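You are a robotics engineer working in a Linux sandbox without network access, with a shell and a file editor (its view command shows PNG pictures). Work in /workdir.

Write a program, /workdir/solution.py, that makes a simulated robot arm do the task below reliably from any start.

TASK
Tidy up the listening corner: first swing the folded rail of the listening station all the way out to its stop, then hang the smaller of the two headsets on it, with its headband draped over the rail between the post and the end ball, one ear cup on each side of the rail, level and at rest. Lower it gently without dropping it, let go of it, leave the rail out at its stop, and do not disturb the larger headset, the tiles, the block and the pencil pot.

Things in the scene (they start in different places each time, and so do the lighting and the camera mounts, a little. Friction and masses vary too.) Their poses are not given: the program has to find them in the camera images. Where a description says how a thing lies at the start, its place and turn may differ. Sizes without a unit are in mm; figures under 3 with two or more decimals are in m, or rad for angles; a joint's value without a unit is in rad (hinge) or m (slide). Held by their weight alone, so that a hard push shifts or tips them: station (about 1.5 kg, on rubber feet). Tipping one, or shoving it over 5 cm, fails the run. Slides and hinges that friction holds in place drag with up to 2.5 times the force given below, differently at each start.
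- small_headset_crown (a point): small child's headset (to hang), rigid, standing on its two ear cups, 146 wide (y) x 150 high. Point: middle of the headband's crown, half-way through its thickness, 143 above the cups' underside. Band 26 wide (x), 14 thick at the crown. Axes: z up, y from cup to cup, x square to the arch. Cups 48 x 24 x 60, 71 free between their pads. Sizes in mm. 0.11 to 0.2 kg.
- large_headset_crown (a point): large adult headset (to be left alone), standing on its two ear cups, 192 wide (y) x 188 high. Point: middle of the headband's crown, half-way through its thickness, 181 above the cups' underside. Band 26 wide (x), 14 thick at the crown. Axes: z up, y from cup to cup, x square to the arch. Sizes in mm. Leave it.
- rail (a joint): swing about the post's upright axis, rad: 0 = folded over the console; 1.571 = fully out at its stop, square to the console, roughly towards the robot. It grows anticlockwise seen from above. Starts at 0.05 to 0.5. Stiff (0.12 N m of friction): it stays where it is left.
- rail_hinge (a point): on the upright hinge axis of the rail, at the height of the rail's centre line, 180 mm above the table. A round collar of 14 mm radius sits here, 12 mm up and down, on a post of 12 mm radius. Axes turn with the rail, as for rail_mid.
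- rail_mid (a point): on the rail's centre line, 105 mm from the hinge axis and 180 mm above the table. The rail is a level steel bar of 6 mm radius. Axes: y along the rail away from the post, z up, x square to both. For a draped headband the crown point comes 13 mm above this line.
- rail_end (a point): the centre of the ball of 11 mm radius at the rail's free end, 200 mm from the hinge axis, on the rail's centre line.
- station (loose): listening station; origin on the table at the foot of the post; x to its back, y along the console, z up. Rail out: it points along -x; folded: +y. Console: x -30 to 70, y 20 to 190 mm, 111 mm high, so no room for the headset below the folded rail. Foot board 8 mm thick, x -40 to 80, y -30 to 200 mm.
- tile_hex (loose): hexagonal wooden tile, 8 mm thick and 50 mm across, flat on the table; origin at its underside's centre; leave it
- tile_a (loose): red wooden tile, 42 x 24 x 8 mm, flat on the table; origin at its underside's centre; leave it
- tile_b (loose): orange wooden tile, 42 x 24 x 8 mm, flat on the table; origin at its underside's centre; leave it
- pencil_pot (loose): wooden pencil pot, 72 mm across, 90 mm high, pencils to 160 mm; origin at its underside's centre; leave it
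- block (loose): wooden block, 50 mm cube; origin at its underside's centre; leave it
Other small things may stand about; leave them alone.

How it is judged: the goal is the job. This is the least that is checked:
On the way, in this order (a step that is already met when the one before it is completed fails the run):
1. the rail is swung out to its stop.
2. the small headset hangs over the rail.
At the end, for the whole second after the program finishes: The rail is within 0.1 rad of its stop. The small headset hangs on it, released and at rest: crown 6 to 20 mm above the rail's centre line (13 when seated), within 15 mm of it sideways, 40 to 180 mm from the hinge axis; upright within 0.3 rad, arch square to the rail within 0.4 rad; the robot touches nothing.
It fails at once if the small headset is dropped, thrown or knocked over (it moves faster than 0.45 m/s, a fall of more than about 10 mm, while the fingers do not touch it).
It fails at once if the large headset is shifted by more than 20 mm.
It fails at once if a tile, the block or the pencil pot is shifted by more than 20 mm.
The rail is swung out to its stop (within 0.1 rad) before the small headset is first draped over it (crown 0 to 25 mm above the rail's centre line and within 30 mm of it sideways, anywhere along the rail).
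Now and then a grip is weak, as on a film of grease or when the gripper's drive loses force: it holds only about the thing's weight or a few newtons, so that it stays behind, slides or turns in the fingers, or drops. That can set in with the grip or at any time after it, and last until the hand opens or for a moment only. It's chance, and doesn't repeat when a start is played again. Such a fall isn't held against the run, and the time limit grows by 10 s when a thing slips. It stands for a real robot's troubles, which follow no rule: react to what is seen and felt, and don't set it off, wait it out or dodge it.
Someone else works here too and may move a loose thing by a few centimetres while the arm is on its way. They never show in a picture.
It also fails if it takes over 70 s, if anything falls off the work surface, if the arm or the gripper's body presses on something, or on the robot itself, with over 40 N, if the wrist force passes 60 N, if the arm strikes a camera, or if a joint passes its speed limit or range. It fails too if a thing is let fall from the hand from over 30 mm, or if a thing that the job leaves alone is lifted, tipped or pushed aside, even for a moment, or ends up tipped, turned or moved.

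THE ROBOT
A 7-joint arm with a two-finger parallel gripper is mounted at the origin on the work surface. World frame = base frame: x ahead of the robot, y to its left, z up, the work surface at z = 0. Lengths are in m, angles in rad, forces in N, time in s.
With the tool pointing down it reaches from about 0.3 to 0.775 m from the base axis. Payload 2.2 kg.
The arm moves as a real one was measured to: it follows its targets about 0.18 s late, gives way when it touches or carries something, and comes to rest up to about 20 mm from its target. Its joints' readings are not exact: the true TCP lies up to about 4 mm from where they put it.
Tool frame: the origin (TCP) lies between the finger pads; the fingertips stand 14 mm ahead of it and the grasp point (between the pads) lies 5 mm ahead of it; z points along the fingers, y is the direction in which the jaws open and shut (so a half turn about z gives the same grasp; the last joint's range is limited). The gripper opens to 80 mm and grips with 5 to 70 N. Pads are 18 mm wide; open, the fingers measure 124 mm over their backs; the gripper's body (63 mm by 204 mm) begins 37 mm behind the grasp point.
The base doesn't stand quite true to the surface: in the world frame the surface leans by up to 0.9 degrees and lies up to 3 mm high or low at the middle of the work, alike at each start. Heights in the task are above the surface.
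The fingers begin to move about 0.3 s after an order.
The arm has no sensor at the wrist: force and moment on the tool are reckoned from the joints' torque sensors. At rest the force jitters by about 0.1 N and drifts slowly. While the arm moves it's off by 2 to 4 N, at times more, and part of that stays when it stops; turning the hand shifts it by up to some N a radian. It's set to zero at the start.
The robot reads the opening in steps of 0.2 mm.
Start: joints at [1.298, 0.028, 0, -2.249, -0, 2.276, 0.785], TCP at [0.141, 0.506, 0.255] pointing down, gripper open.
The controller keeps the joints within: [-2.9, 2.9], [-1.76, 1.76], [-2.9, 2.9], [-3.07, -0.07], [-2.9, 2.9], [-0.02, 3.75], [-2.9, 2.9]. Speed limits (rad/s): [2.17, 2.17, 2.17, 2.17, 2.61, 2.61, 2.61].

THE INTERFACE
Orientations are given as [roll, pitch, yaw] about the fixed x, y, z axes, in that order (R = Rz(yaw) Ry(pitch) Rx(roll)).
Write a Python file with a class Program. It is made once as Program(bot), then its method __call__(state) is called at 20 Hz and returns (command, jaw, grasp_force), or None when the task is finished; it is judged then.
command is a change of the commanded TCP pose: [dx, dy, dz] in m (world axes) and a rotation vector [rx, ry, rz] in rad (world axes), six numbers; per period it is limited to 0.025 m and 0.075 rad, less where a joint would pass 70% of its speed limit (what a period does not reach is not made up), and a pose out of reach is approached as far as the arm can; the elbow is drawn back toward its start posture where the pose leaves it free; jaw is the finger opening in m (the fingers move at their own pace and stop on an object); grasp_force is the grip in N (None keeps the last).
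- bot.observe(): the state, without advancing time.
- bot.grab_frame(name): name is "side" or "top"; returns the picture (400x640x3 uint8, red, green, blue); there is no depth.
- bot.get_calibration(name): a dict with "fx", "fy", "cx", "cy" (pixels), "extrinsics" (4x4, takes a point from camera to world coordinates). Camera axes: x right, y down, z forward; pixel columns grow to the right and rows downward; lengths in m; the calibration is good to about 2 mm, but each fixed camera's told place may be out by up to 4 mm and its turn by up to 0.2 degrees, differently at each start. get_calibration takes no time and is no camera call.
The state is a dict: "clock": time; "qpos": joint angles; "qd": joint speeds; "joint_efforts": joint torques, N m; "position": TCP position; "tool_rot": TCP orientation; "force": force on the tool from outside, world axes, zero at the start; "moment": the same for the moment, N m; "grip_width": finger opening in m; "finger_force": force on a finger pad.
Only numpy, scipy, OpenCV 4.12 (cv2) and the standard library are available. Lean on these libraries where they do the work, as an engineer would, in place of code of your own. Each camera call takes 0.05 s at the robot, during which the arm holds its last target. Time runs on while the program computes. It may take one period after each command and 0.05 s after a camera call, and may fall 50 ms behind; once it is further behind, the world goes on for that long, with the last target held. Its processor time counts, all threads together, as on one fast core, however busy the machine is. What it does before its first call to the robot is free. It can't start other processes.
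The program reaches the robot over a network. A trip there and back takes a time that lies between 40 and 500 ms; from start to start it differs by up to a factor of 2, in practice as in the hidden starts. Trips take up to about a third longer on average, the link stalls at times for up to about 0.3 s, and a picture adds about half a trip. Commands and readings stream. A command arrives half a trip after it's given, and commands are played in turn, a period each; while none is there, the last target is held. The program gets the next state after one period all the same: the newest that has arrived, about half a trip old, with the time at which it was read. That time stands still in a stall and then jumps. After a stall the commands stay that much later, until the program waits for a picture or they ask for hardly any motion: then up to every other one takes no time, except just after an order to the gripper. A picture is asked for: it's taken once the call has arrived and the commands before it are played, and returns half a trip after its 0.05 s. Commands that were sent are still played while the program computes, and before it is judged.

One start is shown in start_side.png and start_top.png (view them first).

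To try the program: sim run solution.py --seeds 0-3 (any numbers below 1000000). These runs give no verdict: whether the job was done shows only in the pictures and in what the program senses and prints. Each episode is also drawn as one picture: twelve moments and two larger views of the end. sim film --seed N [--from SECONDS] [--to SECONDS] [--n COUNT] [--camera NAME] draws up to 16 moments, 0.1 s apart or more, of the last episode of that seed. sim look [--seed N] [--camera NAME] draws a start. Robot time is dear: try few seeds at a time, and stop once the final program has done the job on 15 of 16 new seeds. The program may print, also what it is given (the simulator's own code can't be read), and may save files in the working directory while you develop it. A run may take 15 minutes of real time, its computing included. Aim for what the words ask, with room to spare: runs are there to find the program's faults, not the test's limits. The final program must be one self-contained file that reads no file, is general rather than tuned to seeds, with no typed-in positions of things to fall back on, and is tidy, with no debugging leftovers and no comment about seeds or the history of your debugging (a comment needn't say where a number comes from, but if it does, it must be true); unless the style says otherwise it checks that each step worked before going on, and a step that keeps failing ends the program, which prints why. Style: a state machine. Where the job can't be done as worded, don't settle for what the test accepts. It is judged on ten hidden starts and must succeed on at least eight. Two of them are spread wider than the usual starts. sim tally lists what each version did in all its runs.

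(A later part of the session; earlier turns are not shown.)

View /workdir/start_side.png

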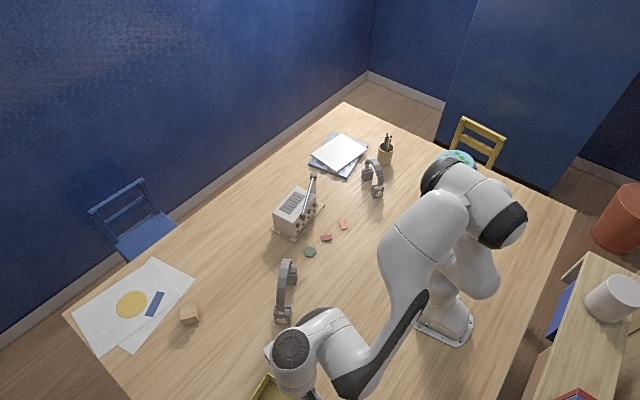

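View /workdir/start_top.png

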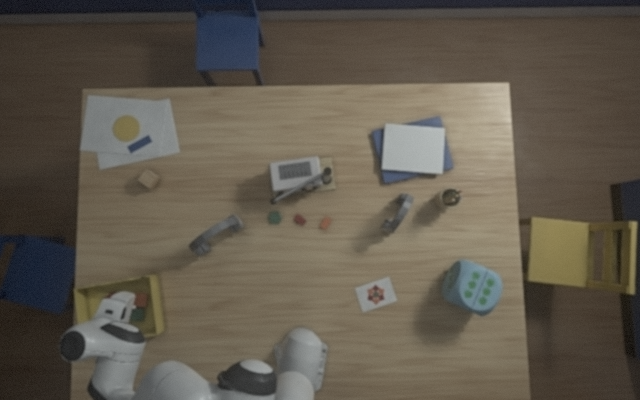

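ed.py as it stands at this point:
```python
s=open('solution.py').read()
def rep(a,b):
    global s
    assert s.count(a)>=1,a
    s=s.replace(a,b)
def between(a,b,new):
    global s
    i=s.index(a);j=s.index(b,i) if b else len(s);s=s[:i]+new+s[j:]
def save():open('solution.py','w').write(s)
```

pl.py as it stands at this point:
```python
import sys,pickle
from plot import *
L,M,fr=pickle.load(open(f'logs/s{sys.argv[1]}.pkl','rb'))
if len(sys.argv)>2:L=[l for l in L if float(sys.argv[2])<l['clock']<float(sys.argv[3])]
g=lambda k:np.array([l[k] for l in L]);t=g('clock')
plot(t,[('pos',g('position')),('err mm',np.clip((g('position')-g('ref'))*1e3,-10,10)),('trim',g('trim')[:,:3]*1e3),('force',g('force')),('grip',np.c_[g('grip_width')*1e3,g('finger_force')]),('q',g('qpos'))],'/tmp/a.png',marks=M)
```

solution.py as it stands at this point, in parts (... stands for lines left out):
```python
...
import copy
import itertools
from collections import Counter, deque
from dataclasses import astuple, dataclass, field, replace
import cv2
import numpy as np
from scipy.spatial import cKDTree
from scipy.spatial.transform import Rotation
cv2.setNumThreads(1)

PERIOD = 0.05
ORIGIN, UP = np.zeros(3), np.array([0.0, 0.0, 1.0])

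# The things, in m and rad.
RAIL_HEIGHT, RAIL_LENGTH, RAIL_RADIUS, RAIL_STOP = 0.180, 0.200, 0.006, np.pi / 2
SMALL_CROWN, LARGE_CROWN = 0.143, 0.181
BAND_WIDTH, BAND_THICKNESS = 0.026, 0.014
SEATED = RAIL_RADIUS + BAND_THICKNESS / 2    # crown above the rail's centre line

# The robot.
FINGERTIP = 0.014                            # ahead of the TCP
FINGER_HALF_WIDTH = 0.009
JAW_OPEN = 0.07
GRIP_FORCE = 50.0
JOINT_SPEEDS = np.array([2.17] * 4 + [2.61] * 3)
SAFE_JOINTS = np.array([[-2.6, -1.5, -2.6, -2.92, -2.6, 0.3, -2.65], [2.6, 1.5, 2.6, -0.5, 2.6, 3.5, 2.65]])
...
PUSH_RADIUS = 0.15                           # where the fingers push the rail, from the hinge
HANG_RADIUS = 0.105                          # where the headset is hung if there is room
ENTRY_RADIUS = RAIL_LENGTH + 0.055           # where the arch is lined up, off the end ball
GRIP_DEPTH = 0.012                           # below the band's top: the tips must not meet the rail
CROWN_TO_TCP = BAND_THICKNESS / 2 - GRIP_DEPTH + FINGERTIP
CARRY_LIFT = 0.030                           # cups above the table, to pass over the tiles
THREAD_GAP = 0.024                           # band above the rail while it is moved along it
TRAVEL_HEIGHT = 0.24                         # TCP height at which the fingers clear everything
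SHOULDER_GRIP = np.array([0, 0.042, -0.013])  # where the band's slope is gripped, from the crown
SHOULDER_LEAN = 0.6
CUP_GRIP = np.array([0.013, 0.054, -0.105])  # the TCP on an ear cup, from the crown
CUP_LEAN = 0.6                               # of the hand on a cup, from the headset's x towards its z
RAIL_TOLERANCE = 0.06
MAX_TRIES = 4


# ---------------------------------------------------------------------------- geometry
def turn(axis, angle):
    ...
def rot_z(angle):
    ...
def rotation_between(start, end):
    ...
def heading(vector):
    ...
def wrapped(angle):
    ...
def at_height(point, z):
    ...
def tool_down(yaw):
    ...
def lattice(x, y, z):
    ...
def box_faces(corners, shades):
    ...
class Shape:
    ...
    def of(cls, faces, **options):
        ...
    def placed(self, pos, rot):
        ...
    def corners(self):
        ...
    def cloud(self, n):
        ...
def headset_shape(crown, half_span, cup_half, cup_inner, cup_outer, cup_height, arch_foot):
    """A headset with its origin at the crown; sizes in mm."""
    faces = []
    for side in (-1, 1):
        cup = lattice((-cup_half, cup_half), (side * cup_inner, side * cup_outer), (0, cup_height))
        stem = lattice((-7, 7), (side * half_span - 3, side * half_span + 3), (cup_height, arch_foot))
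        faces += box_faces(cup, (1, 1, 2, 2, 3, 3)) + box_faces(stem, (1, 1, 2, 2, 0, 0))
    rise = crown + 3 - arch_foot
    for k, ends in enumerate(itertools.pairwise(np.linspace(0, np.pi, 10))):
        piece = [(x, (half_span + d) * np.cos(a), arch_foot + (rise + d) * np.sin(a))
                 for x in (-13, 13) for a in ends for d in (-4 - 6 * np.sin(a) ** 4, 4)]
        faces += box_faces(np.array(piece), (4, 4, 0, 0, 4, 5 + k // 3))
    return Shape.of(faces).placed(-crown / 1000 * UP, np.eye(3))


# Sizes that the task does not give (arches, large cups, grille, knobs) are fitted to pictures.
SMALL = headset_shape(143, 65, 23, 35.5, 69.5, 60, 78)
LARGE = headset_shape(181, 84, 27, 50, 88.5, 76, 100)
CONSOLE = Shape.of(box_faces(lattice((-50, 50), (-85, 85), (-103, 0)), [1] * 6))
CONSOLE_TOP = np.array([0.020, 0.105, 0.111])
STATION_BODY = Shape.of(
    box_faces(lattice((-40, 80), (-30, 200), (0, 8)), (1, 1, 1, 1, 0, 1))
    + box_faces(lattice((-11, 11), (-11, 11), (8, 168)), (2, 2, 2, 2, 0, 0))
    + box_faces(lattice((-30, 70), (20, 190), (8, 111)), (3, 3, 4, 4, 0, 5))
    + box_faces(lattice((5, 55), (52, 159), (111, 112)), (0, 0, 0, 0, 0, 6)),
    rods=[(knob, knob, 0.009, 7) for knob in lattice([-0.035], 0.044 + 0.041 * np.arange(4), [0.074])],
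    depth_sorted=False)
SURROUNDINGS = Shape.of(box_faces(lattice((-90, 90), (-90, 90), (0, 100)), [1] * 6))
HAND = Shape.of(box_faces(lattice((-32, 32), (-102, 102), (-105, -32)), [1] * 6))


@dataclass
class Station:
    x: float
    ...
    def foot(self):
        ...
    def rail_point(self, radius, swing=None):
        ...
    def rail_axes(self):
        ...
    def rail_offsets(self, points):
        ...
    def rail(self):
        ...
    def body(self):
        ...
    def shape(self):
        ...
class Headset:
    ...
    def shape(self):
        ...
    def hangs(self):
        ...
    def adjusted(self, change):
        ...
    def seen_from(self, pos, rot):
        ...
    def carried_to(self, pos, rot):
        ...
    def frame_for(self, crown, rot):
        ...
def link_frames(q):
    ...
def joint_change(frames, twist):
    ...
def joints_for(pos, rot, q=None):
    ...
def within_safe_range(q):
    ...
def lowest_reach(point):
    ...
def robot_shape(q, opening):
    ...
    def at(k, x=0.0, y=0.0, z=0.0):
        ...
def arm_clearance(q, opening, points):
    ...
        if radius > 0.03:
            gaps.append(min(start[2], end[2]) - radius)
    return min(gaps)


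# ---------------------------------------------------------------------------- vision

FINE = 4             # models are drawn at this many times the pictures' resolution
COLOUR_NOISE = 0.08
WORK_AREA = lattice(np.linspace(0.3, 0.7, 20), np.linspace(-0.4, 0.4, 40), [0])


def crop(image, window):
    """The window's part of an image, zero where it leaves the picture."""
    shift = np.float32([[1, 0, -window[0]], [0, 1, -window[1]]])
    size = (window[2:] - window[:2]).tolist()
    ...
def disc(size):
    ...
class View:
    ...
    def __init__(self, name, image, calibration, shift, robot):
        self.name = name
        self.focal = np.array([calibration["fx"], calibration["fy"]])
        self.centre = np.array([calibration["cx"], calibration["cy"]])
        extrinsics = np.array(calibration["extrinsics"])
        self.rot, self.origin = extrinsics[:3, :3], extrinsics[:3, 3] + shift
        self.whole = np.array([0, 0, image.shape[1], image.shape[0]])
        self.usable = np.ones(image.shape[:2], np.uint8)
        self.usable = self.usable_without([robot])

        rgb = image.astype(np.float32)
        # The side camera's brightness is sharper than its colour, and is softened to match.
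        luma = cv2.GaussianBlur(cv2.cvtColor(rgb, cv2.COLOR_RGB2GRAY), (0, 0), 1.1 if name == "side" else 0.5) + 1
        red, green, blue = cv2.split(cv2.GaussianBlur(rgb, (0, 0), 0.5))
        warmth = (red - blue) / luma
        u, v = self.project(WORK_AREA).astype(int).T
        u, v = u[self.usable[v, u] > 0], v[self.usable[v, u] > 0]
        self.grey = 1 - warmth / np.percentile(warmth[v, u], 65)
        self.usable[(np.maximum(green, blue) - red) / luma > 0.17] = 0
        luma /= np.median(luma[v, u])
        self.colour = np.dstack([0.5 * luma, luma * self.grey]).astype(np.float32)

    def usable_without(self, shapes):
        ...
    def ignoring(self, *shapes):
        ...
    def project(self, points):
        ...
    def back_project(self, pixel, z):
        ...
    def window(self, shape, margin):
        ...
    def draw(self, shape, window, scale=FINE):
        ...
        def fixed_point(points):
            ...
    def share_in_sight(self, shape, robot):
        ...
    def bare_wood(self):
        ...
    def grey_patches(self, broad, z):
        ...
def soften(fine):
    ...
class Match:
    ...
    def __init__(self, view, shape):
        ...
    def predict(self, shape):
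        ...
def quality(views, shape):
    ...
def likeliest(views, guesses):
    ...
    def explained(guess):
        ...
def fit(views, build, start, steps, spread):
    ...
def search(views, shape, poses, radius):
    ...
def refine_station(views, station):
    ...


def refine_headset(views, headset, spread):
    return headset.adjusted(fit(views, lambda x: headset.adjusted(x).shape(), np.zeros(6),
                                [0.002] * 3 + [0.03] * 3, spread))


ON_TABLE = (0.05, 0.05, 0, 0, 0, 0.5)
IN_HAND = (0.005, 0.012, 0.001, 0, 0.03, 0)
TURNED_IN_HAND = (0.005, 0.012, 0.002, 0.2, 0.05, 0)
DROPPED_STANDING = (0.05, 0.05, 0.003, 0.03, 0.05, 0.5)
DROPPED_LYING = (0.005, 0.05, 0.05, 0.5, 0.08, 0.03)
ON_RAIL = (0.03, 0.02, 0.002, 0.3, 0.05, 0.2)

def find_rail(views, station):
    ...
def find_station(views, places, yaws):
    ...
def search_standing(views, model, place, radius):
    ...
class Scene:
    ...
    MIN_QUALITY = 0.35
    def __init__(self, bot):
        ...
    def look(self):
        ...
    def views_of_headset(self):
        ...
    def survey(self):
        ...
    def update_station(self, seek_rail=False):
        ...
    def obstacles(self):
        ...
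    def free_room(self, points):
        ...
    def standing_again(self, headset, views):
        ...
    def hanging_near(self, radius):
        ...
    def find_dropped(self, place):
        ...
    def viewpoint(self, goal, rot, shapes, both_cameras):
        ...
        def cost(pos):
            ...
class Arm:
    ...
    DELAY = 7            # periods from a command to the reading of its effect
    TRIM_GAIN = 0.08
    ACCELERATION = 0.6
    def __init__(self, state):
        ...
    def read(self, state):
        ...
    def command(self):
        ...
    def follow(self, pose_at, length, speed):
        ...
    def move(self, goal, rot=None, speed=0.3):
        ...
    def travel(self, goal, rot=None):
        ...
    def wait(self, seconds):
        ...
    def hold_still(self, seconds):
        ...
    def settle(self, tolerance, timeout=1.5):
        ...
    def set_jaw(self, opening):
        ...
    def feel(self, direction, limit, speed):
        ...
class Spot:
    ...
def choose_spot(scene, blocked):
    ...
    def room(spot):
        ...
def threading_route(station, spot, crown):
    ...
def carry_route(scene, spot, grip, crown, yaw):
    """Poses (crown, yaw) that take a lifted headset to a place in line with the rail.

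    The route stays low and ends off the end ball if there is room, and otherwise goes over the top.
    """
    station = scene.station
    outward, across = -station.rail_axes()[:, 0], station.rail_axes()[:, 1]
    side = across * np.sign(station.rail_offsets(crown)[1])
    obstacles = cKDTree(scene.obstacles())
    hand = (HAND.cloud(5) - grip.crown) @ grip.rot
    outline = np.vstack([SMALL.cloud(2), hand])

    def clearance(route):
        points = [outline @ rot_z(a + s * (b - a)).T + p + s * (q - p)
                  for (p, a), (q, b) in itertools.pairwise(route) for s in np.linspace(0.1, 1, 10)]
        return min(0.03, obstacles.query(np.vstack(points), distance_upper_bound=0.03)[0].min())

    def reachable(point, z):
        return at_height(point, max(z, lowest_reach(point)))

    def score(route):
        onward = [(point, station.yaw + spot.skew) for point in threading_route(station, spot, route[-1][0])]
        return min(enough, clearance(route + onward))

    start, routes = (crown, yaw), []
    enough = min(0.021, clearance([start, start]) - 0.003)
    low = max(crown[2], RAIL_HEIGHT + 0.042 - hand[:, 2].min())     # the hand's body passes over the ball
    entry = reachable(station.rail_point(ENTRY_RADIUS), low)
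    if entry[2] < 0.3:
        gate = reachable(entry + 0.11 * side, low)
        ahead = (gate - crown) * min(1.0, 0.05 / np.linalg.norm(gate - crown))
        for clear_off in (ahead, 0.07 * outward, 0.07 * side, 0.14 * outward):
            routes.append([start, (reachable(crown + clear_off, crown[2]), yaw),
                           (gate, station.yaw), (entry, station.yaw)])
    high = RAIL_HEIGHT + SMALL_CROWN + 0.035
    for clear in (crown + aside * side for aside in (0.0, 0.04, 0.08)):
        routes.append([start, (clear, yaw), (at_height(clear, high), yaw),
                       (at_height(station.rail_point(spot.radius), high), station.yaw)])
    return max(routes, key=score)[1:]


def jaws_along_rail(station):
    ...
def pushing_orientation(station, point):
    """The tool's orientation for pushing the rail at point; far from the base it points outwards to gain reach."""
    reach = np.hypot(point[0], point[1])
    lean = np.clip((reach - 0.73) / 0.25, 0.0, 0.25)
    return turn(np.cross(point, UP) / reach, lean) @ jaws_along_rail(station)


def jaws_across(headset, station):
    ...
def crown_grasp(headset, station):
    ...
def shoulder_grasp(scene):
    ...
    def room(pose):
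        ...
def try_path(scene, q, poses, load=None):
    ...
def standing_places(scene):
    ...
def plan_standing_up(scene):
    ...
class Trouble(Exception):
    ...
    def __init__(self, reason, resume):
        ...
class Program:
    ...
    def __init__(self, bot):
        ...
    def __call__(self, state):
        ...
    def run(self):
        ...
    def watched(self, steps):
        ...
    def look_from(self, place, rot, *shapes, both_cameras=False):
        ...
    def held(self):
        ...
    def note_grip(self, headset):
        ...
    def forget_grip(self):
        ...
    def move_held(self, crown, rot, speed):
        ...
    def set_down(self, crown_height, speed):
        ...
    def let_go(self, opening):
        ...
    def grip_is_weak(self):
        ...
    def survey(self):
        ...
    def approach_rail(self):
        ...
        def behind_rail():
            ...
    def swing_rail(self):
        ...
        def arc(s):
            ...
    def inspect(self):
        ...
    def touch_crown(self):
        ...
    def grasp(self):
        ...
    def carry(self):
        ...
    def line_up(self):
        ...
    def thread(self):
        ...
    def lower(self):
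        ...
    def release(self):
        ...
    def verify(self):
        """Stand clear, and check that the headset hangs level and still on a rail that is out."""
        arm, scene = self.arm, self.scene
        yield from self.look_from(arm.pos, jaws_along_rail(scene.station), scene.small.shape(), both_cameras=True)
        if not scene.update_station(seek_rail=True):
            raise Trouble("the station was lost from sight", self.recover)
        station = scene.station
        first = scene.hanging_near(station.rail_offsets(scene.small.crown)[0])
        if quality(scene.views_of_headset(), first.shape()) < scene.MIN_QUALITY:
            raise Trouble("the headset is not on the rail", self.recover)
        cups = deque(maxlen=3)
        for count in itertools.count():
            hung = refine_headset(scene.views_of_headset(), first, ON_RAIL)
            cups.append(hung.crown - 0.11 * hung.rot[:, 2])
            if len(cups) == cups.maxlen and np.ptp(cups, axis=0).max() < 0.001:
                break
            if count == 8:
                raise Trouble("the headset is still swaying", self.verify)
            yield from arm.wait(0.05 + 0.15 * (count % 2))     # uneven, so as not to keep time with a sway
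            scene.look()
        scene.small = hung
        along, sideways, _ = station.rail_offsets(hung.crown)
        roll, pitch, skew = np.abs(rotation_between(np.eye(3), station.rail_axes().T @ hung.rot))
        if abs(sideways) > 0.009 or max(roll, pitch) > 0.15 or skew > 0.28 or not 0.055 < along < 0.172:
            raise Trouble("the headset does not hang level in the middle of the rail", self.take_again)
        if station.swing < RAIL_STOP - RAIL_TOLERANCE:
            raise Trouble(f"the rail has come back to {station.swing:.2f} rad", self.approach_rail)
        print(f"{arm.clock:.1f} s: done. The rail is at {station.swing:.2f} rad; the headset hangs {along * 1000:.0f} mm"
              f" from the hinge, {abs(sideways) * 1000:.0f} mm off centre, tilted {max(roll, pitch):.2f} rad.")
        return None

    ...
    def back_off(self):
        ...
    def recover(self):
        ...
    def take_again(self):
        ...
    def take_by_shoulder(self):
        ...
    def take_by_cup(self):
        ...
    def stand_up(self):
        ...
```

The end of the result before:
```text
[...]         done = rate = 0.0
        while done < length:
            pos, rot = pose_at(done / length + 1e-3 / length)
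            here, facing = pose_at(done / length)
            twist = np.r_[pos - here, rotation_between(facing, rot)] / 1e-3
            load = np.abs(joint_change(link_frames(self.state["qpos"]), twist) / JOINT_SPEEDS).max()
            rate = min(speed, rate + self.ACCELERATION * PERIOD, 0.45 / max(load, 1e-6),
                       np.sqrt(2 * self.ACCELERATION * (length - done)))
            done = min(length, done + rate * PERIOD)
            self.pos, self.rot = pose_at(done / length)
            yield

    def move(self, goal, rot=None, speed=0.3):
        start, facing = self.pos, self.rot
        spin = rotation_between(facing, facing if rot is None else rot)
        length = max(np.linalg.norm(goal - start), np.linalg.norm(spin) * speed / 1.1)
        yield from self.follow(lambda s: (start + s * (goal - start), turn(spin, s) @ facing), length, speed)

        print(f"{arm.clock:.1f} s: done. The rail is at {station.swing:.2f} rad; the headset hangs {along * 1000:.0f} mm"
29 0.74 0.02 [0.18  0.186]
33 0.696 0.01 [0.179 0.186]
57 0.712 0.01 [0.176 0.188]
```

```bash
cd /workdir; python3 - <<'E'
from ed import *
rep("ON_TABLE = (","# How far a headset may differ from its guess: along its x, y, z (m) and about them (rad).\nON_TABLE = (")
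rep('''the headset hangs {along * 1000:.0f} mm"
              f" from the hinge, {abs(sideways) * 1000:.0f} mm off centre, tilted {max(roll, pitch):.2f} rad.")''','''the headset hangs"
              f" {along * 1000:.0f} mm from the hinge, {abs(sideways) * 1000:.0f} mm off centre,"
              f" tilted {max(roll, pitch):.2f} rad.")''')
rep("SMALL_CROWN, LARGE_CROWN = 0.143, 0.181","SMALL_CROWN = 0.143")
rep("SHOULDER_GRIP = np.array([0, 0.042, -0.013])  # where the band's slope is gripped, from the crown\nSHOULDER_LEAN = 0.6\n","SHOULDER_GRIP = np.array([0, 0.042, -0.013])  # the TCP on the band's slope, from the crown\nSHOULDER_LEAN = 0.6                          # of the hand on that slope, from upright\n")
rep("SURROUNDINGS = ","# The space that the cameras must see round a dropped headset.\nSURROUNDINGS = ")
rep("FINE = 4             # models are drawn at this many times the pictures' resolution\nCOLOUR_NOISE = 0.08\nWORK_AREA = lattice(np.linspace(0.3, 0.7, 20), np.linspace(-0.4, 0.4, 40), [0])","FINE = 4             # models are drawn at this many times the pictures' resolution\nCOLOUR_NOISE = 0.08\nWORK_AREA = lattice(np.linspace(0.3, 0.7, 20), np.linspace(-0.4, 0.4, 40), [0])     # sampled for the wood's colour")
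rep("        self.usable[(np.maximum(green, blue) - red) / luma > 0.17] = 0\n","        self.usable[(np.maximum(green, blue) - red) / luma > 0.17] = 0     # green and blue things\n")
assert 'LARGE_CROWN' not in s
save()
E
awk 'length>120' solution.py
cat solution.py devtail.py | sed 's/(reach - 0.73)/(reach - 0.66)/; s/if entry\[2\] < 0.3:/if False:/' > dev.py; sim run dev.py --seeds 29 | tee /tmp/last.txt | cut -c1-250; mv logs/028585.pkl logs/s29.pkl; python3 clr.py 29;OMP_NUM_THREADS=1 python3 bias.py 29; python3 pl.py 29
```

View /tmp/a.png

```text
        print(f"{arm.clock:.1f} s: done. The rail is at {station.swing:.2f} rad; the headset hangs {along * 1000:.0f} mm"
seed 29: ran (36.1 s, 1.22 s of it while the program computed)
  peaks (forces smoothed over 0.04 s; joint_speed as a share of its limit): {'wrist_N': 5.41, 'joint_speed': 0.47}
  printed:
    LOG 028585
    34.4 s: done. The rail is at 1.59 rad; the headset hangs 106 mm from the hinge, 5 mm off centre, tilted 0.04 rad.
    END [106.   -4.7  13.8] [ 0.04 -0.01 -0.  ] swing 1.589 minff 50
    LOG 028585 survey@0.0 approac@0.0 swing_r@6.0 inspect@11.1 touch_c@13.4 grasp@17.1 carry@21.0 line_up@25.1 thread@25.9 lower@27.9 release@30.4 verify@31.8 tz 2.6
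seed 29 drawn, picture: /workdir/pics/film_47_29.png
1 run
29 cups 49 band-ball 1000 hand-ball 45 seat -0.2 stop ff 0.91->2.34 swing [1.578 1.595 1.589 1.589 1.589] yaw [-0.191 -0.182] shove 1 minq4 -2.59
29 truth both/top/side [-3.7 -0.1 -5.4] err kin,cur,side,xy,zfree,tight [-1.9  3.8  3.9  3.7  3.8  3.3] [0.2, 0.49] seat z -0.4 tz 2.6 [-0.7  1.3  0.0]
Traceback (most recent call last):
  File "<stdin>", line 12, in <module>
AssertionError
```

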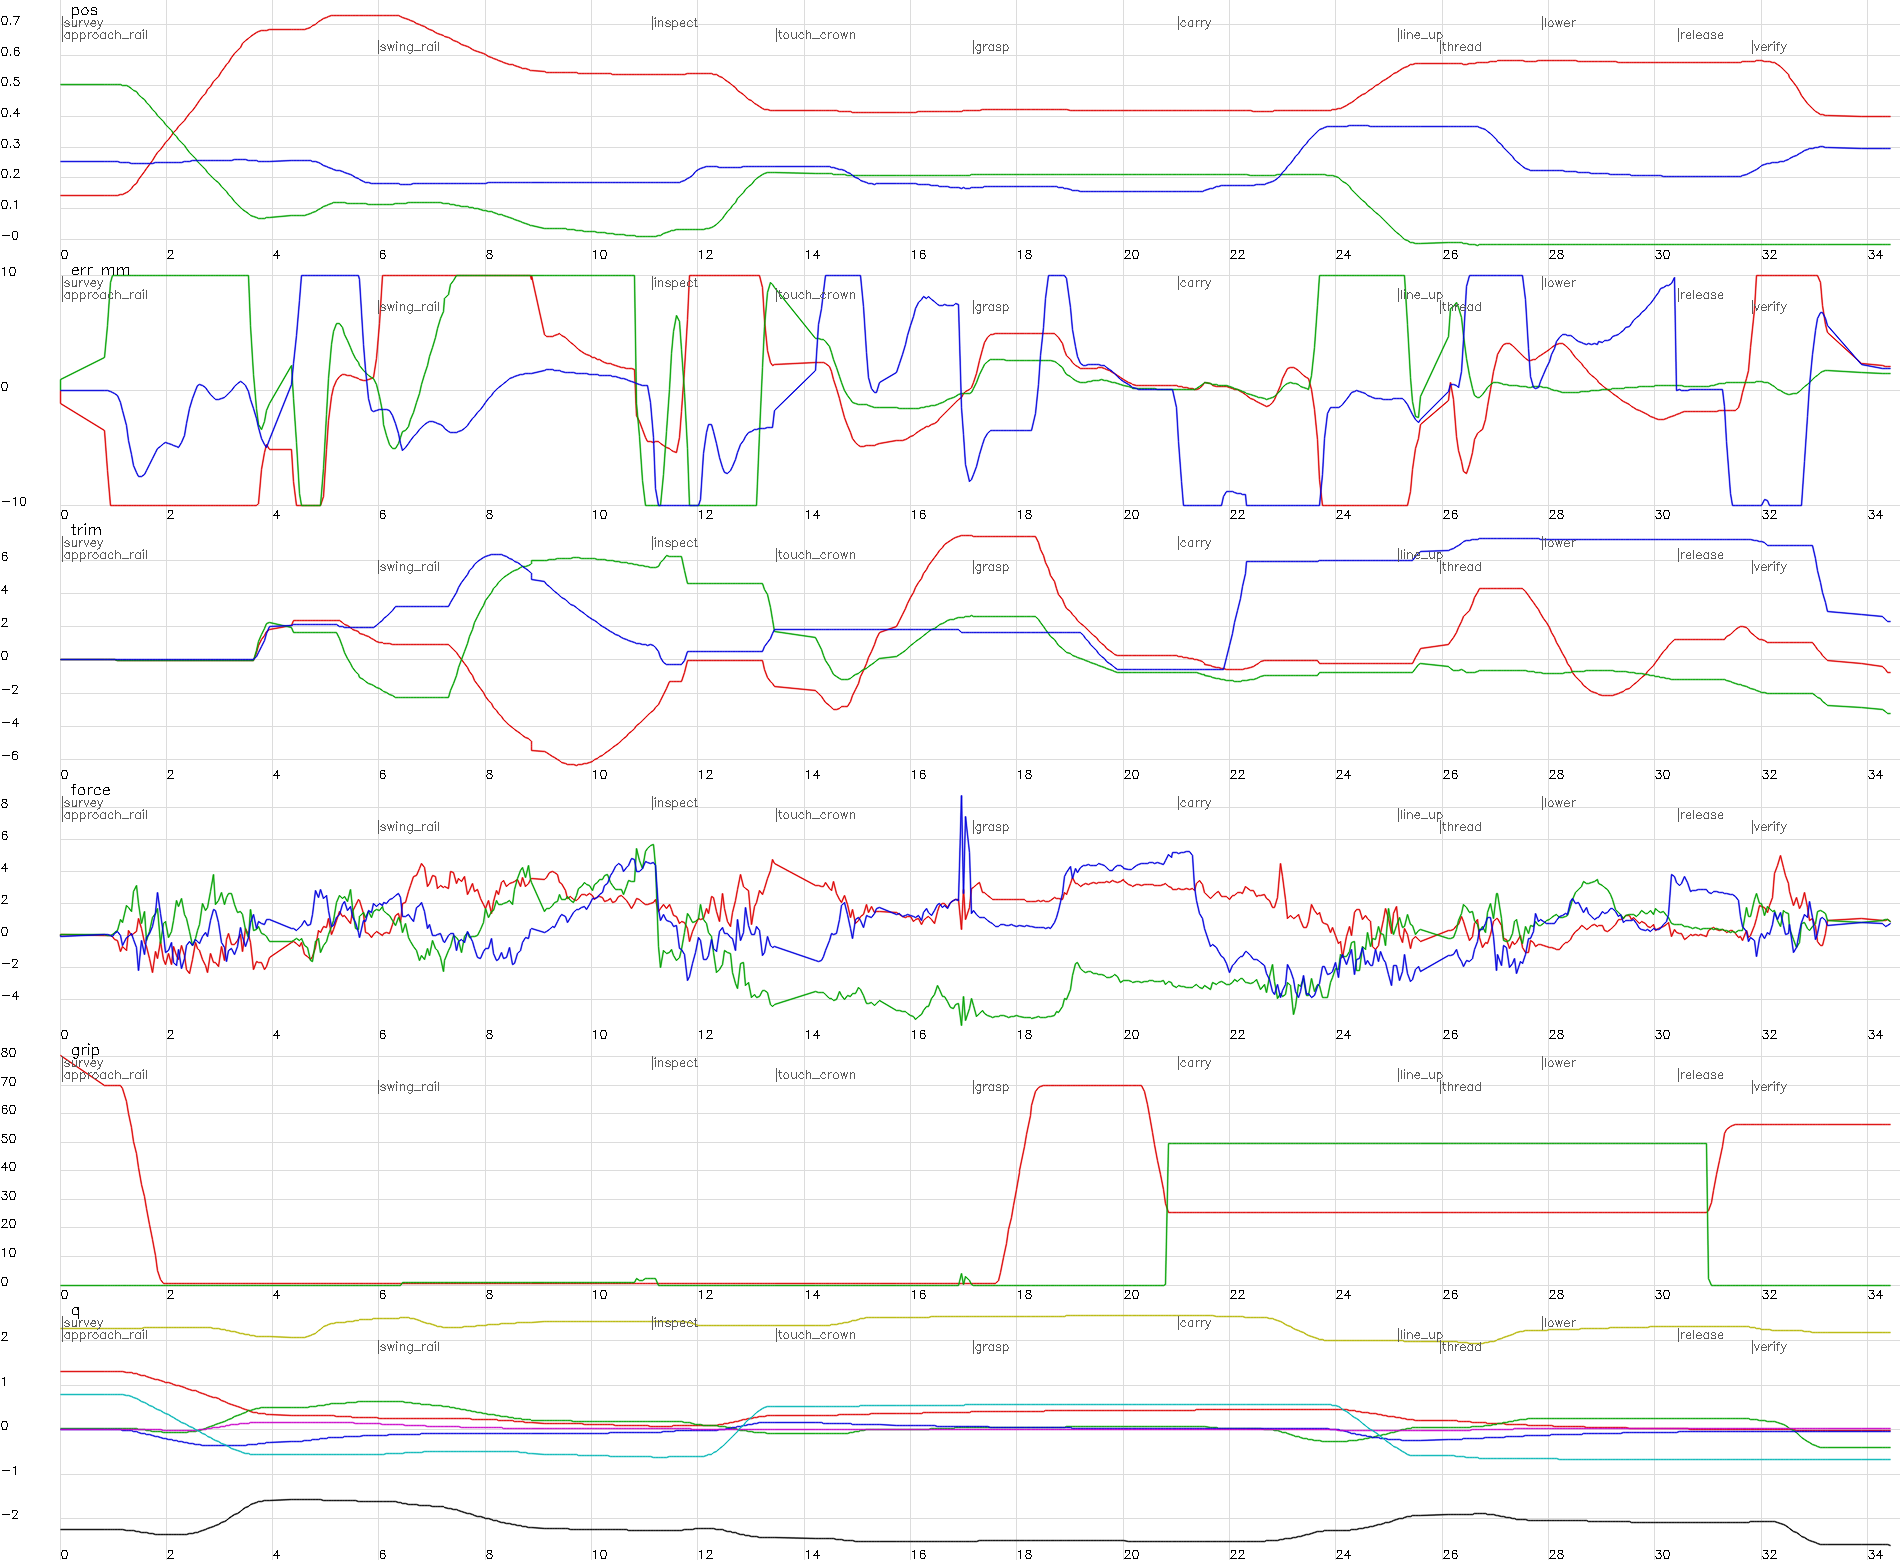

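```bash
cd /workdir; grep -n LARGE_CROWN solution.py; grep -n '^def \|^class ' solution.py | awk -F: '{print $2}' | sort | uniq -d; wc -l solution.py; cat ed.py; sed -n 1,460p solution.py
```

```bash
cd /workdir; sed -n 460,930p solution.py
```

```bash
cd /workdir; sed -n 930,1400p solution.py
```

```text
24:SMALL_CROWN, LARGE_CROWN = 0.143, 0.181
1355 solution.py
s=open('solution.py').read()
def rep(a,b):
    global s
    assert s.count(a)>=1,a
    s=s.replace(a,b)
def between(a,b,new):
    global s
    i=s.index(a);j=s.index(b,i) if b else len(s);s=s[:i]+new+s[j:]
def save():open('solution.py','w').write(s)
"""Swing the listening station's rail out to its stop and hang the small headset on it.

The station and the headsets are found by fitting rendered models to both cameras' pictures.
The rail is pushed round with the shut fingers, the headset is taken by its crown, and both
the crown's height and the seating on the rail are found by touch.  Program is the state machine.
"""
import copy
import itertools
from collections import Counter, deque
from dataclasses import astuple, dataclass, field, replace

import cv2
import numpy as np
from scipy.spatial import cKDTree
from scipy.spatial.transform import Rotation

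cv2.setNumThreads(1)

PERIOD = 0.05
ORIGIN, UP = np.zeros(3), np.array([0.0, 0.0, 1.0])

# The things, in m and rad.
RAIL_HEIGHT, RAIL_LENGTH, RAIL_RADIUS, RAIL_STOP = 0.180, 0.200, 0.006, np.pi / 2
SMALL_CROWN, LARGE_CROWN = 0.143, 0.181
BAND_WIDTH, BAND_THICKNESS = 0.026, 0.014
SEATED = RAIL_RADIUS + BAND_THICKNESS / 2    # crown above the rail's centre line

# The robot.
FINGERTIP = 0.014                            # ahead of the TCP
FINGER_HALF_WIDTH = 0.009
JAW_OPEN = 0.07
GRIP_FORCE = 50.0
JOINT_SPEEDS = np.array([2.17] * 4 + [2.61] * 3)
SAFE_JOINTS = np.array([[-2.6, -1.5, -2.6, -2.92, -2.6, 0.3, -2.65], [2.6, 1.5, 2.6, -0.5, 2.6, 3.5, 2.65]])

# The job.
PUSH_RADIUS = 0.15                           # where the fingers push the rail, from the hinge
HANG_RADIUS = 0.105                          # where the headset is hung if there is room
ENTRY_RADIUS = RAIL_LENGTH + 0.055           # where the arch is lined up, off the end ball
GRIP_DEPTH = 0.012                           # below the band's top: the tips must not meet the rail
CROWN_TO_TCP = BAND_THICKNESS / 2 - GRIP_DEPTH + FINGERTIP
CARRY_LIFT = 0.030                           # cups above the table, to pass over the tiles
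THREAD_GAP = 0.024                           # band above the rail while it is moved along it
TRAVEL_HEIGHT = 0.24                         # TCP height at which the fingers clear everything
SHOULDER_GRIP = np.array([0, 0.042, -0.013])  # where the band's slope is gripped, from the crown
SHOULDER_LEAN = 0.6
CUP_GRIP = np.array([0.013, 0.054, -0.105])  # the TCP on an ear cup, from the crown
CUP_LEAN = 0.6                               # of the hand on a cup, from the headset's x towards its z
RAIL_TOLERANCE = 0.06
MAX_TRIES = 4


# ---------------------------------------------------------------------------- geometry

def turn(axis, angle):
    return Rotation.from_rotvec(np.asarray(axis, float) * angle).as_matrix()


def rot_z(angle):
    return turn(UP, angle)


def rotation_between(start, end):
    return Rotation.from_matrix(end @ start.T).as_rotvec()


def heading(vector):
    return np.arctan2(vector[1], vector[0])


def wrapped(angle):
    return (angle + np.pi) % (2 * np.pi) - np.pi


def at_height(point, z):
    return np.array([point[0], point[1], z])


def tool_down(yaw):
    return rot_z(yaw) @ np.diag([1.0, -1.0, -1.0])


def lattice(x, y, z):
    return np.array(list(itertools.product(x, y, z)), float)


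def box_faces(corners, shades):
    """Outward-wound faces of a box-like solid given in mm; a face of shade 0 is left out."""
    sides = [(0, 1, 3, 2), (4, 6, 7, 5), (0, 4, 5, 1), (2, 3, 7, 6), (0, 2, 6, 4), (1, 5, 7, 3)]
    faces = []
    for side, shade in zip(sides, shades):
        quad = corners[list(side)]
        outward = np.cross(quad[2] - quad[0], quad[3] - quad[1]) @ (quad.mean(0) - corners.mean(0))
        if shade:
            faces.append(((quad if outward > 0 else quad[::-1]) / 1000, shade))
    return faces


@dataclass
class Shape:
    """Flat faces and rods (end, end, radius, shade); parts of one shade number look alike."""
    quads: np.ndarray
    shades: np.ndarray
    rods: list = field(default_factory=list)
    depth_sorted: bool = True

    @classmethod
    def of(cls, faces, **options):
        return cls(np.array([f[0] for f in faces]), np.array([f[1] for f in faces]), **options)

    def placed(self, pos, rot):
        rods = [(rot @ a + pos, rot @ b + pos, radius, shade) for a, b, radius, shade in self.rods]
        return Shape(self.quads @ rot.T + pos, self.shades, rods, self.depth_sorted)

    def corners(self):
        return np.vstack([self.quads.reshape(-1, 3)] + [rod[:2] for rod in self.rods])

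    def cloud(self, n):
        """Points on the faces, n by n on each, and along the rods' axes."""
        u, v, _ = lattice(np.linspace(0, 1, n), np.linspace(0, 1, n), [0]).T
        blend = np.c_[(1 - u) * (1 - v), u * (1 - v), u * v, (1 - u) * v]
        lines = [np.linspace(a, b, 3 * n) for a, b, _, _ in self.rods]
        return np.vstack([(blend @ self.quads).reshape(-1, 3)] + lines)


def headset_shape(crown, half_span, cup_half, cup_inner, cup_outer, cup_height, arch_foot):
    """A headset with its origin at the crown; sizes in mm."""
    faces = []
    for side in (-1, 1):
        cup = lattice((-cup_half, cup_half), (side * cup_inner, side * cup_outer), (0, cup_height))
        stem = lattice((-7, 7), (side * half_span - 3, side * half_span + 3), (cup_height, arch_foot))
        faces += box_faces(cup, (1, 1, 2, 2, 3, 3)) + box_faces(stem, (1, 1, 2, 2, 0, 0))
    rise = crown + 3 - arch_foot
    for k, ends in enumerate(itertools.pairwise(np.linspace(0, np.pi, 10))):
        piece = [(x, (half_span + d) * np.cos(a), arch_foot + (rise + d) * np.sin(a))
                 for x in (-13, 13) for a in ends for d in (-4 - 6 * np.sin(a) ** 4, 4)]
        faces += box_faces(np.array(piece), (4, 4, 0, 0, 4, 5 + k // 3))
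    return Shape.of(faces).placed(-crown / 1000 * UP, np.eye(3))


# Sizes that the task does not give (arches, large cups, grille, knobs) are fitted to pictures.
SMALL = headset_shape(143, 65, 23, 35.5, 69.5, 60, 78)
LARGE = headset_shape(181, 84, 27, 50, 88.5, 76, 100)
CONSOLE = Shape.of(box_faces(lattice((-50, 50), (-85, 85), (-103, 0)), [1] * 6))
CONSOLE_TOP = np.array([0.020, 0.105, 0.111])
STATION_BODY = Shape.of(
    box_faces(lattice((-40, 80), (-30, 200), (0, 8)), (1, 1, 1, 1, 0, 1))
    + box_faces(lattice((-11, 11), (-11, 11), (8, 168)), (2, 2, 2, 2, 0, 0))
    + box_faces(lattice((-30, 70), (20, 190), (8, 111)), (3, 3, 4, 4, 0, 5))
    + box_faces(lattice((5, 55), (52, 159), (111, 112)), (0, 0, 0, 0, 0, 6)),
    rods=[(knob, knob, 0.009, 7) for knob in lattice([-0.035], 0.044 + 0.041 * np.arange(4), [0.074])],
    depth_sorted=False)
SURROUNDINGS = Shape.of(box_faces(lattice((-90, 90), (-90, 90), (0, 100)), [1] * 6))
HAND = Shape.of(box_faces(lattice((-32, 32), (-102, 102), (-105, -32)), [1] * 6))


@dataclass
class Station:
    x: float
    y: float
    yaw: float
    swing: float

    @property
    def foot(self):
        return np.array([self.x, self.y, 0.0])

    def rail_point(self, radius, swing=None):
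        angle = self.yaw + (self.swing if swing is None else swing)
        return self.foot + [-radius * np.sin(angle), radius * np.cos(angle), RAIL_HEIGHT]

    def rail_axes(self):
        """Axes of a headset that hangs on the rail: x towards the post, z up."""
        return rot_z(self.yaw + self.swing - RAIL_STOP)

    def rail_offsets(self, points):
        """Distances of points along the rail from the hinge, sideways from it and above it."""
        return (points - self.rail_point(0)) @ self.rail_axes() * [-1, 1, 1]

    def rail(self):
        hinge, end = self.rail_point(0), self.rail_point(RAIL_LENGTH)
        rods = [(hinge, end, RAIL_RADIUS, 8), (end, end, 0.011, 9),
                (hinge - 0.006 * UP, hinge + 0.006 * UP, 0.014, 9)]
        return Shape(np.zeros((0, 4, 3)), np.zeros(0), rods)

    def body(self):
        return STATION_BODY.placed(self.foot, rot_z(self.yaw))

    def shape(self):
        body = self.body()
        return replace(body, rods=body.rods + self.rail().rods)


@dataclass
class Headset:
    model: Shape
    crown: np.ndarray
    rot: np.ndarray

    def shape(self):
        return self.model.placed(self.crown, self.rot)

    def hangs(self):
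        return self.crown[2] > RAIL_HEIGHT

    def adjusted(self, change):
        """Shifted along, then turned about, its own axes."""
        return Headset(self.model, self.crown + self.rot @ change[:3], self.rot @ turn(change[3:], 1))

    def seen_from(self, pos, rot):
        """The same headset, in the frame at pos and rot."""
        return Headset(self.model, (self.crown - pos) @ rot, rot.T @ self.rot)

    def carried_to(self, pos, rot):
        """The inverse of seen_from."""
        return Headset(self.model, pos + rot @ self.crown, rot @ self.rot)

    def frame_for(self, crown, rot):
        """The pose of the frame that it is given in, which would put it at crown and rot."""
        frame = rot @ self.rot.T
        return crown - frame @ self.crown, frame


# ---------------------------------------------------------------------------- kinematics

def link_frames(q):
    """Frames of the seven joints and of the tool."""
    frames, frame = [], np.eye(4)
    lengths = (0, 0, 0, 0.0825, -0.0825, 0, 0.088, 0)
    offsets = (0.333, 0, 0.316, 0, 0.384, 0, 0, 0.2056)
    twists = np.array([0, -1, 1, 1, -1, 1, 1, 0]) * np.pi / 2
    for a, d, twist, angle in zip(lengths, offsets, twists, [*q, -np.pi / 4]):
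        c, s, ct, st = np.cos(angle), np.sin(angle), np.cos(twist), np.sin(twist)
        frame = frame @ [[c, -s, 0, a], [s * ct, c * ct, -st, -d * st],
                         [s * st, c * st, ct, d * ct], [0, 0, 0, 1]]
        frames.append(frame)
    return np.array(frames)


def joint_change(frames, twist):
    axes, places = frames[:7, :3, 2], frames[:7, :3, 3]
    jacobian = np.c_[np.cross(axes, frames[7, :3, 3] - places), axes].T
    return np.linalg.lstsq(jacobian, twist, rcond=None)[0]


def joints_for(pos, rot, q=None):
    """Joint angles for a tool pose: near q, or else near the arm's preferred posture."""
    if q is None:
        azimuth = heading(pos)
        q = np.array([azimuth, 0, 0, -2.25, 0, 2.25, wrapped(azimuth - heading(rot[:, 0]) + np.pi / 4)])
    for _ in range(3):
        frames = link_frames(q)
        q = q + joint_change(frames, np.r_[pos - frames[7, :3, 3], rotation_between(frames[7, :3, :3], rot)])
    return q


def within_safe_range(q):
    return np.all((SAFE_JOINTS[0] < q) & (q < SAFE_JOINTS[1]))


def lowest_reach(point):
    """Lowest TCP height above a point at which the elbow keeps clear of its limit."""
    gap = np.hypot(point[0], point[1]) - 0.088
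    return 0.128 + np.sqrt(0.245 ** 2 - gap ** 2) if gap < 0.245 else 0.0


def robot_shape(q, opening):
    """A slightly oversized outline of the robot."""
    frames = link_frames(q)

    def at(k, x=0.0, y=0.0, z=0.0):
        return (frames[k] @ [x, y, z, 1])[:3]

    rods = [(ORIGIN, at(0), 0.1), (at(1, z=-0.07), at(1, z=0.07), 0.075), (at(1), at(2, z=-0.06), 0.075),
            (at(2, z=-0.06), at(3), 0.07), (at(3, z=-0.06), at(3, z=0.06), 0.07),
            (at(3), at(4, z=-0.27), 0.07), (at(4, z=-0.27), at(4, z=-0.21), 0.065),
            (at(4, y=0.04, z=-0.21), at(4, y=0.085, z=-0.1), 0.045),
            (at(4, y=0.085, z=-0.1), at(4, y=0.08), 0.05), (at(4, y=0.08), at(4), 0.058),
            (at(4), at(6), 0.055), (at(6, z=-0.04), at(6, z=0.075), 0.054)]
    for side in (-1, 1):
        rods.append((at(7, y=side * (opening / 2 + 0.012), z=-0.035),
                     at(7, y=side * (opening / 2 + 0.005), z=0.005), 0.013))
    return replace(HAND.placed(at(7), frames[7, :3, :3]), rods=[(*rod, 1) for rod in rods])


def arm_clearance(q, opening, points):
    """Distance of the hand and the arm from the points, and of the wrist from the table."""
    tool = link_frames(q)[7]
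    outside = np.abs((points - tool[:3, 3]) @ tool[:3, :3] + 0.068 * UP) - [0.032, 0.102, 0.036]
    gaps = [np.linalg.norm(np.maximum(outside, 0), axis=1).min()]
    for start, end, radius, _ in robot_shape(q, opening).rods[5:]:
        axis = end - start
        nearest = start + np.clip((points - start) @ axis / (axis @ axis), 0, 1)[:, None] * axis
        gaps.append(np.linalg.norm(points - nearest, axis=1).min() - radius)
        if radius > 0.03:
            gaps.append(min(start[2], end[2]) - radius)
    return min(gaps)


# ---------------------------------------------------------------------------- vision

FINE = 4             # models are drawn at this many times the pictures' resolution
COLOUR_NOISE = 0.08
WORK_AREA = lattice(np.linspace(0.3, 0.7, 20), np.linspace(-0.4, 0.4, 40), [0])


def crop(image, window):
    """The window's part of an image, zero where it leaves the picture."""
    shift = np.float32([[1, 0, -window[0]], [0, 1, -window[1]]])
    size = (window[2:] - window[:2]).tolist()
    return cv2.warpAffine(image, shift, size, flags=cv2.INTER_NEAREST)


def disc(size):
    return cv2.getStructuringElement(cv2.MORPH_ELLIPSE, (size, size))


class View:
    """One picture: its geometry, its greyness (0 for wood, lit or not; 1 for grey) and its usable pixels."""

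    def __init__(self, name, image, calibration, shift, robot):
        self.name = name
        self.focal = np.array([calibration["fx"], calibration["fy"]])
        self.centre = np.array([calibration["cx"], calibration["cy"]])
        extrinsics = np.array(calibration["extrinsics"])
        self.rot, self.origin = extrinsics[:3, :3], extrinsics[:3, 3] + shift
        self.whole = np.array([0, 0, image.shape[1], image.shape[0]])
        self.usable = np.ones(image.shape[:2], np.uint8)
        self.usable = self.usable_without([robot])

        rgb = image.astype(np.float32)
        # The side camera's brightness is sharper than its colour, and is softened to match.
        luma = cv2.GaussianBlur(cv2.cvtColor(rgb, cv2.COLOR_RGB2GRAY), (0, 0), 1.1 if name == "side" else 0.5) + 1
        red, green, blue = cv2.split(cv2.GaussianBlur(rgb, (0, 0), 0.5))
        warmth = (red - blue) / luma
        u, v = self.project(WORK_AREA).astype(int).T
        u, v = u[self.usable[v, u] > 0], v[self.usable[v, u] > 0]
        self.grey = 1 - warmth / np.percentile(warmth[v, u], 65)
        self.usable[(np.maximum(green, blue) - red) / luma > 0.17] = 0
        luma /= np.median(luma[v, u])
        self.colour = np.dstack([0.5 * luma, luma * self.grey]).astype(np.float32)

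    def usable_without(self, shapes):
        usable = self.usable.copy()
        for shape in shapes:
            usable[cv2.dilate(self.draw(shape, self.whole, 1), disc(3)) > 0] = 0
        return usable

    def ignoring(self, *shapes):
        view = copy.copy(self)
        view.usable = self.usable_without(shapes)
        return view

    def project(self, points):
        local = (points - self.origin) @ self.rot
        return local[..., :2] / local[..., 2:] * self.focal + self.centre

    def back_project(self, pixel, z):
        ray = self.rot @ np.r_[(pixel - self.centre) / self.focal, 1]
        return self.origin + ray * (z - self.origin[2]) / ray[2]

    def window(self, shape, margin):
        pixels = self.project(shape.corners())
        return np.r_[np.floor(pixels.min(0)) - margin, np.ceil(pixels.max(0)) + margin].astype(int)

    def draw(self, shape, window, scale=FINE):
        """The shape's shade numbers within a window of the picture."""
        def fixed_point(points):
            return np.rint(((self.project(points) - window[:2] + 0.5) * scale - 0.5) * 16).astype(np.int32)

        canvas = np.zeros((window[2:] - window[:2])[::-1] * scale, np.uint8)
        quads = fixed_point(shape.quads)
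        a, b = (quads[:, 2] - quads[:, 0]).astype(float), quads[:, 3] - quads[:, 1]
        facing = np.flatnonzero(a[:, 0] * b[:, 1] < a[:, 1] * b[:, 0])
        if shape.depth_sorted:
            facing = facing[np.argsort(-np.linalg.norm(shape.quads[facing].mean(1) - self.origin, axis=1))]
        for k in facing:
            cv2.fillConvexPoly(canvas, quads[k], int(shape.shades[k]), cv2.LINE_8, 4)
        for start, end, radius, shade in shape.rods:
            ends = np.array([start, end])
            width = 2 * radius * scale * self.focal[0] / ((ends - self.origin) @ self.rot[:, 2]).min()
            cv2.line(canvas, *fixed_point(ends).tolist(), shade, max(1, round(width) - 1), cv2.LINE_8, 4)
        return canvas

    def share_in_sight(self, shape, robot):
        window = self.window(shape, 2)
        return 1 - self.draw(robot, window, 1)[self.draw(shape, window, 1) > 0].mean()

    def bare_wood(self):
        luma = self.colour[..., 0]
        even = np.abs(luma / cv2.GaussianBlur(luma, (0, 0), 5) - 1) < 0.11
        return even & (np.abs(self.grey) < 0.4) & (self.usable > 0)

    def grey_patches(self, broad, z):
        """Middles, at height z, of the broad or the slender grey patches within the arm's reach."""
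        grey = (self.grey > 0.55).astype(np.uint8)
        cores = cv2.morphologyEx(grey, cv2.MORPH_OPEN, disc(21))
        mask = cores if broad else grey & ~cv2.dilate(cores, disc(7))
        _, _, stats, middles = cv2.connectedComponentsWithStats(mask & self.usable)
        points = [self.back_project(m, z) for m in middles[1:][stats[1:, cv2.CC_STAT_AREA] > 90]]
        return [p for p in points if p[0] > 0.15 and 0.2 < np.hypot(p[0], p[1]) < 0.85]


def soften(fine):
    """A finely drawn image as the cameras would see it."""
    small = cv2.resize(fine, None, fx=1 / FINE, fy=1 / FINE, interpolation=cv2.INTER_AREA)
    return cv2.GaussianBlur(small, (0, 0), 1.1)


class Match:
    """The pixels on and round a shape in one view, and the colours of its shades that explain them best."""

    def __init__(self, view, shape):
        self.view, self.window = view, view.window(shape, 6)
        labels = view.draw(shape, self.window)
        count = max([shape.shades.max()] + [rod[3] for rod in shape.rods]) + 1
        cover = np.dstack([soften((labels == k).astype(np.float32)) for k in range(count)])
        near = cv2.dilate((cover[..., 0] < 0.6).astype(np.uint8), np.ones((7, 7), np.uint8))
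        self.used = (near & crop(view.usable, self.window)) > 0
        self.seen = (1 - cover[..., 0])[self.used].sum() / (1 - cover[..., 0]).sum()
        colour, cover = crop(view.colour, self.window)[self.used], cover[self.used]

        # Shades that few pixels show are drawn towards the mean of the others.
        tie = 0.7 * (np.eye(count)[1:] - np.r_[0, np.full(count - 1, 1 / (count - 1))])
        tie = tie.T @ tie + 1e-6 * np.eye(count)
        self.weight = np.ones(len(cover))
        for _ in range(3):
            weighted = cover.T * self.weight
            shades = np.linalg.solve(weighted @ cover + tie, weighted @ colour)
            self.error = colour - cover @ shades
            self.weight = 1 / (1 + ((self.error / COLOUR_NOISE) ** 2).sum(1))
        self.cost = -np.log(self.weight).sum()
        self.cost_of_nothing = np.log1p((((colour - shades[0]) / COLOUR_NOISE) ** 2).sum(1)).sum()
        self.palette = np.zeros((256, 1, 2), np.float32)
        self.palette[:count, 0] = shades

    def predict(self, shape):
        labels = self.view.draw(shape, self.window)
        return soften(cv2.LUT(cv2.merge([labels, labels]), self.palette))[self.used].ravel()


def quality(views, shape):
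    """The share of the contrast round the shape that it explains; 0 if too little of it is in sight."""
    matches = [Match(view, shape) for view in views]
    if max(m.seen for m in matches) < 0.3:
        return 0.0
    return 1 - sum(m.cost for m in matches) / (sum(m.cost_of_nothing for m in matches) + 1)


def likeliest(views, guesses):
    """The guess whose shape explains the most contrast."""
    def explained(guess):
        return sum(m.cost_of_nothing - m.cost for m in (Match(view, guess.shape()) for view in views))

    return max(guesses, key=explained)


def fit(views, build, start, steps, spread):
    """Robust Gauss-Newton fit of build(x) to the views; x is expected within spread of start (0: fixed)."""
    x, free = np.array(start, float), np.flatnonzero(spread)
```

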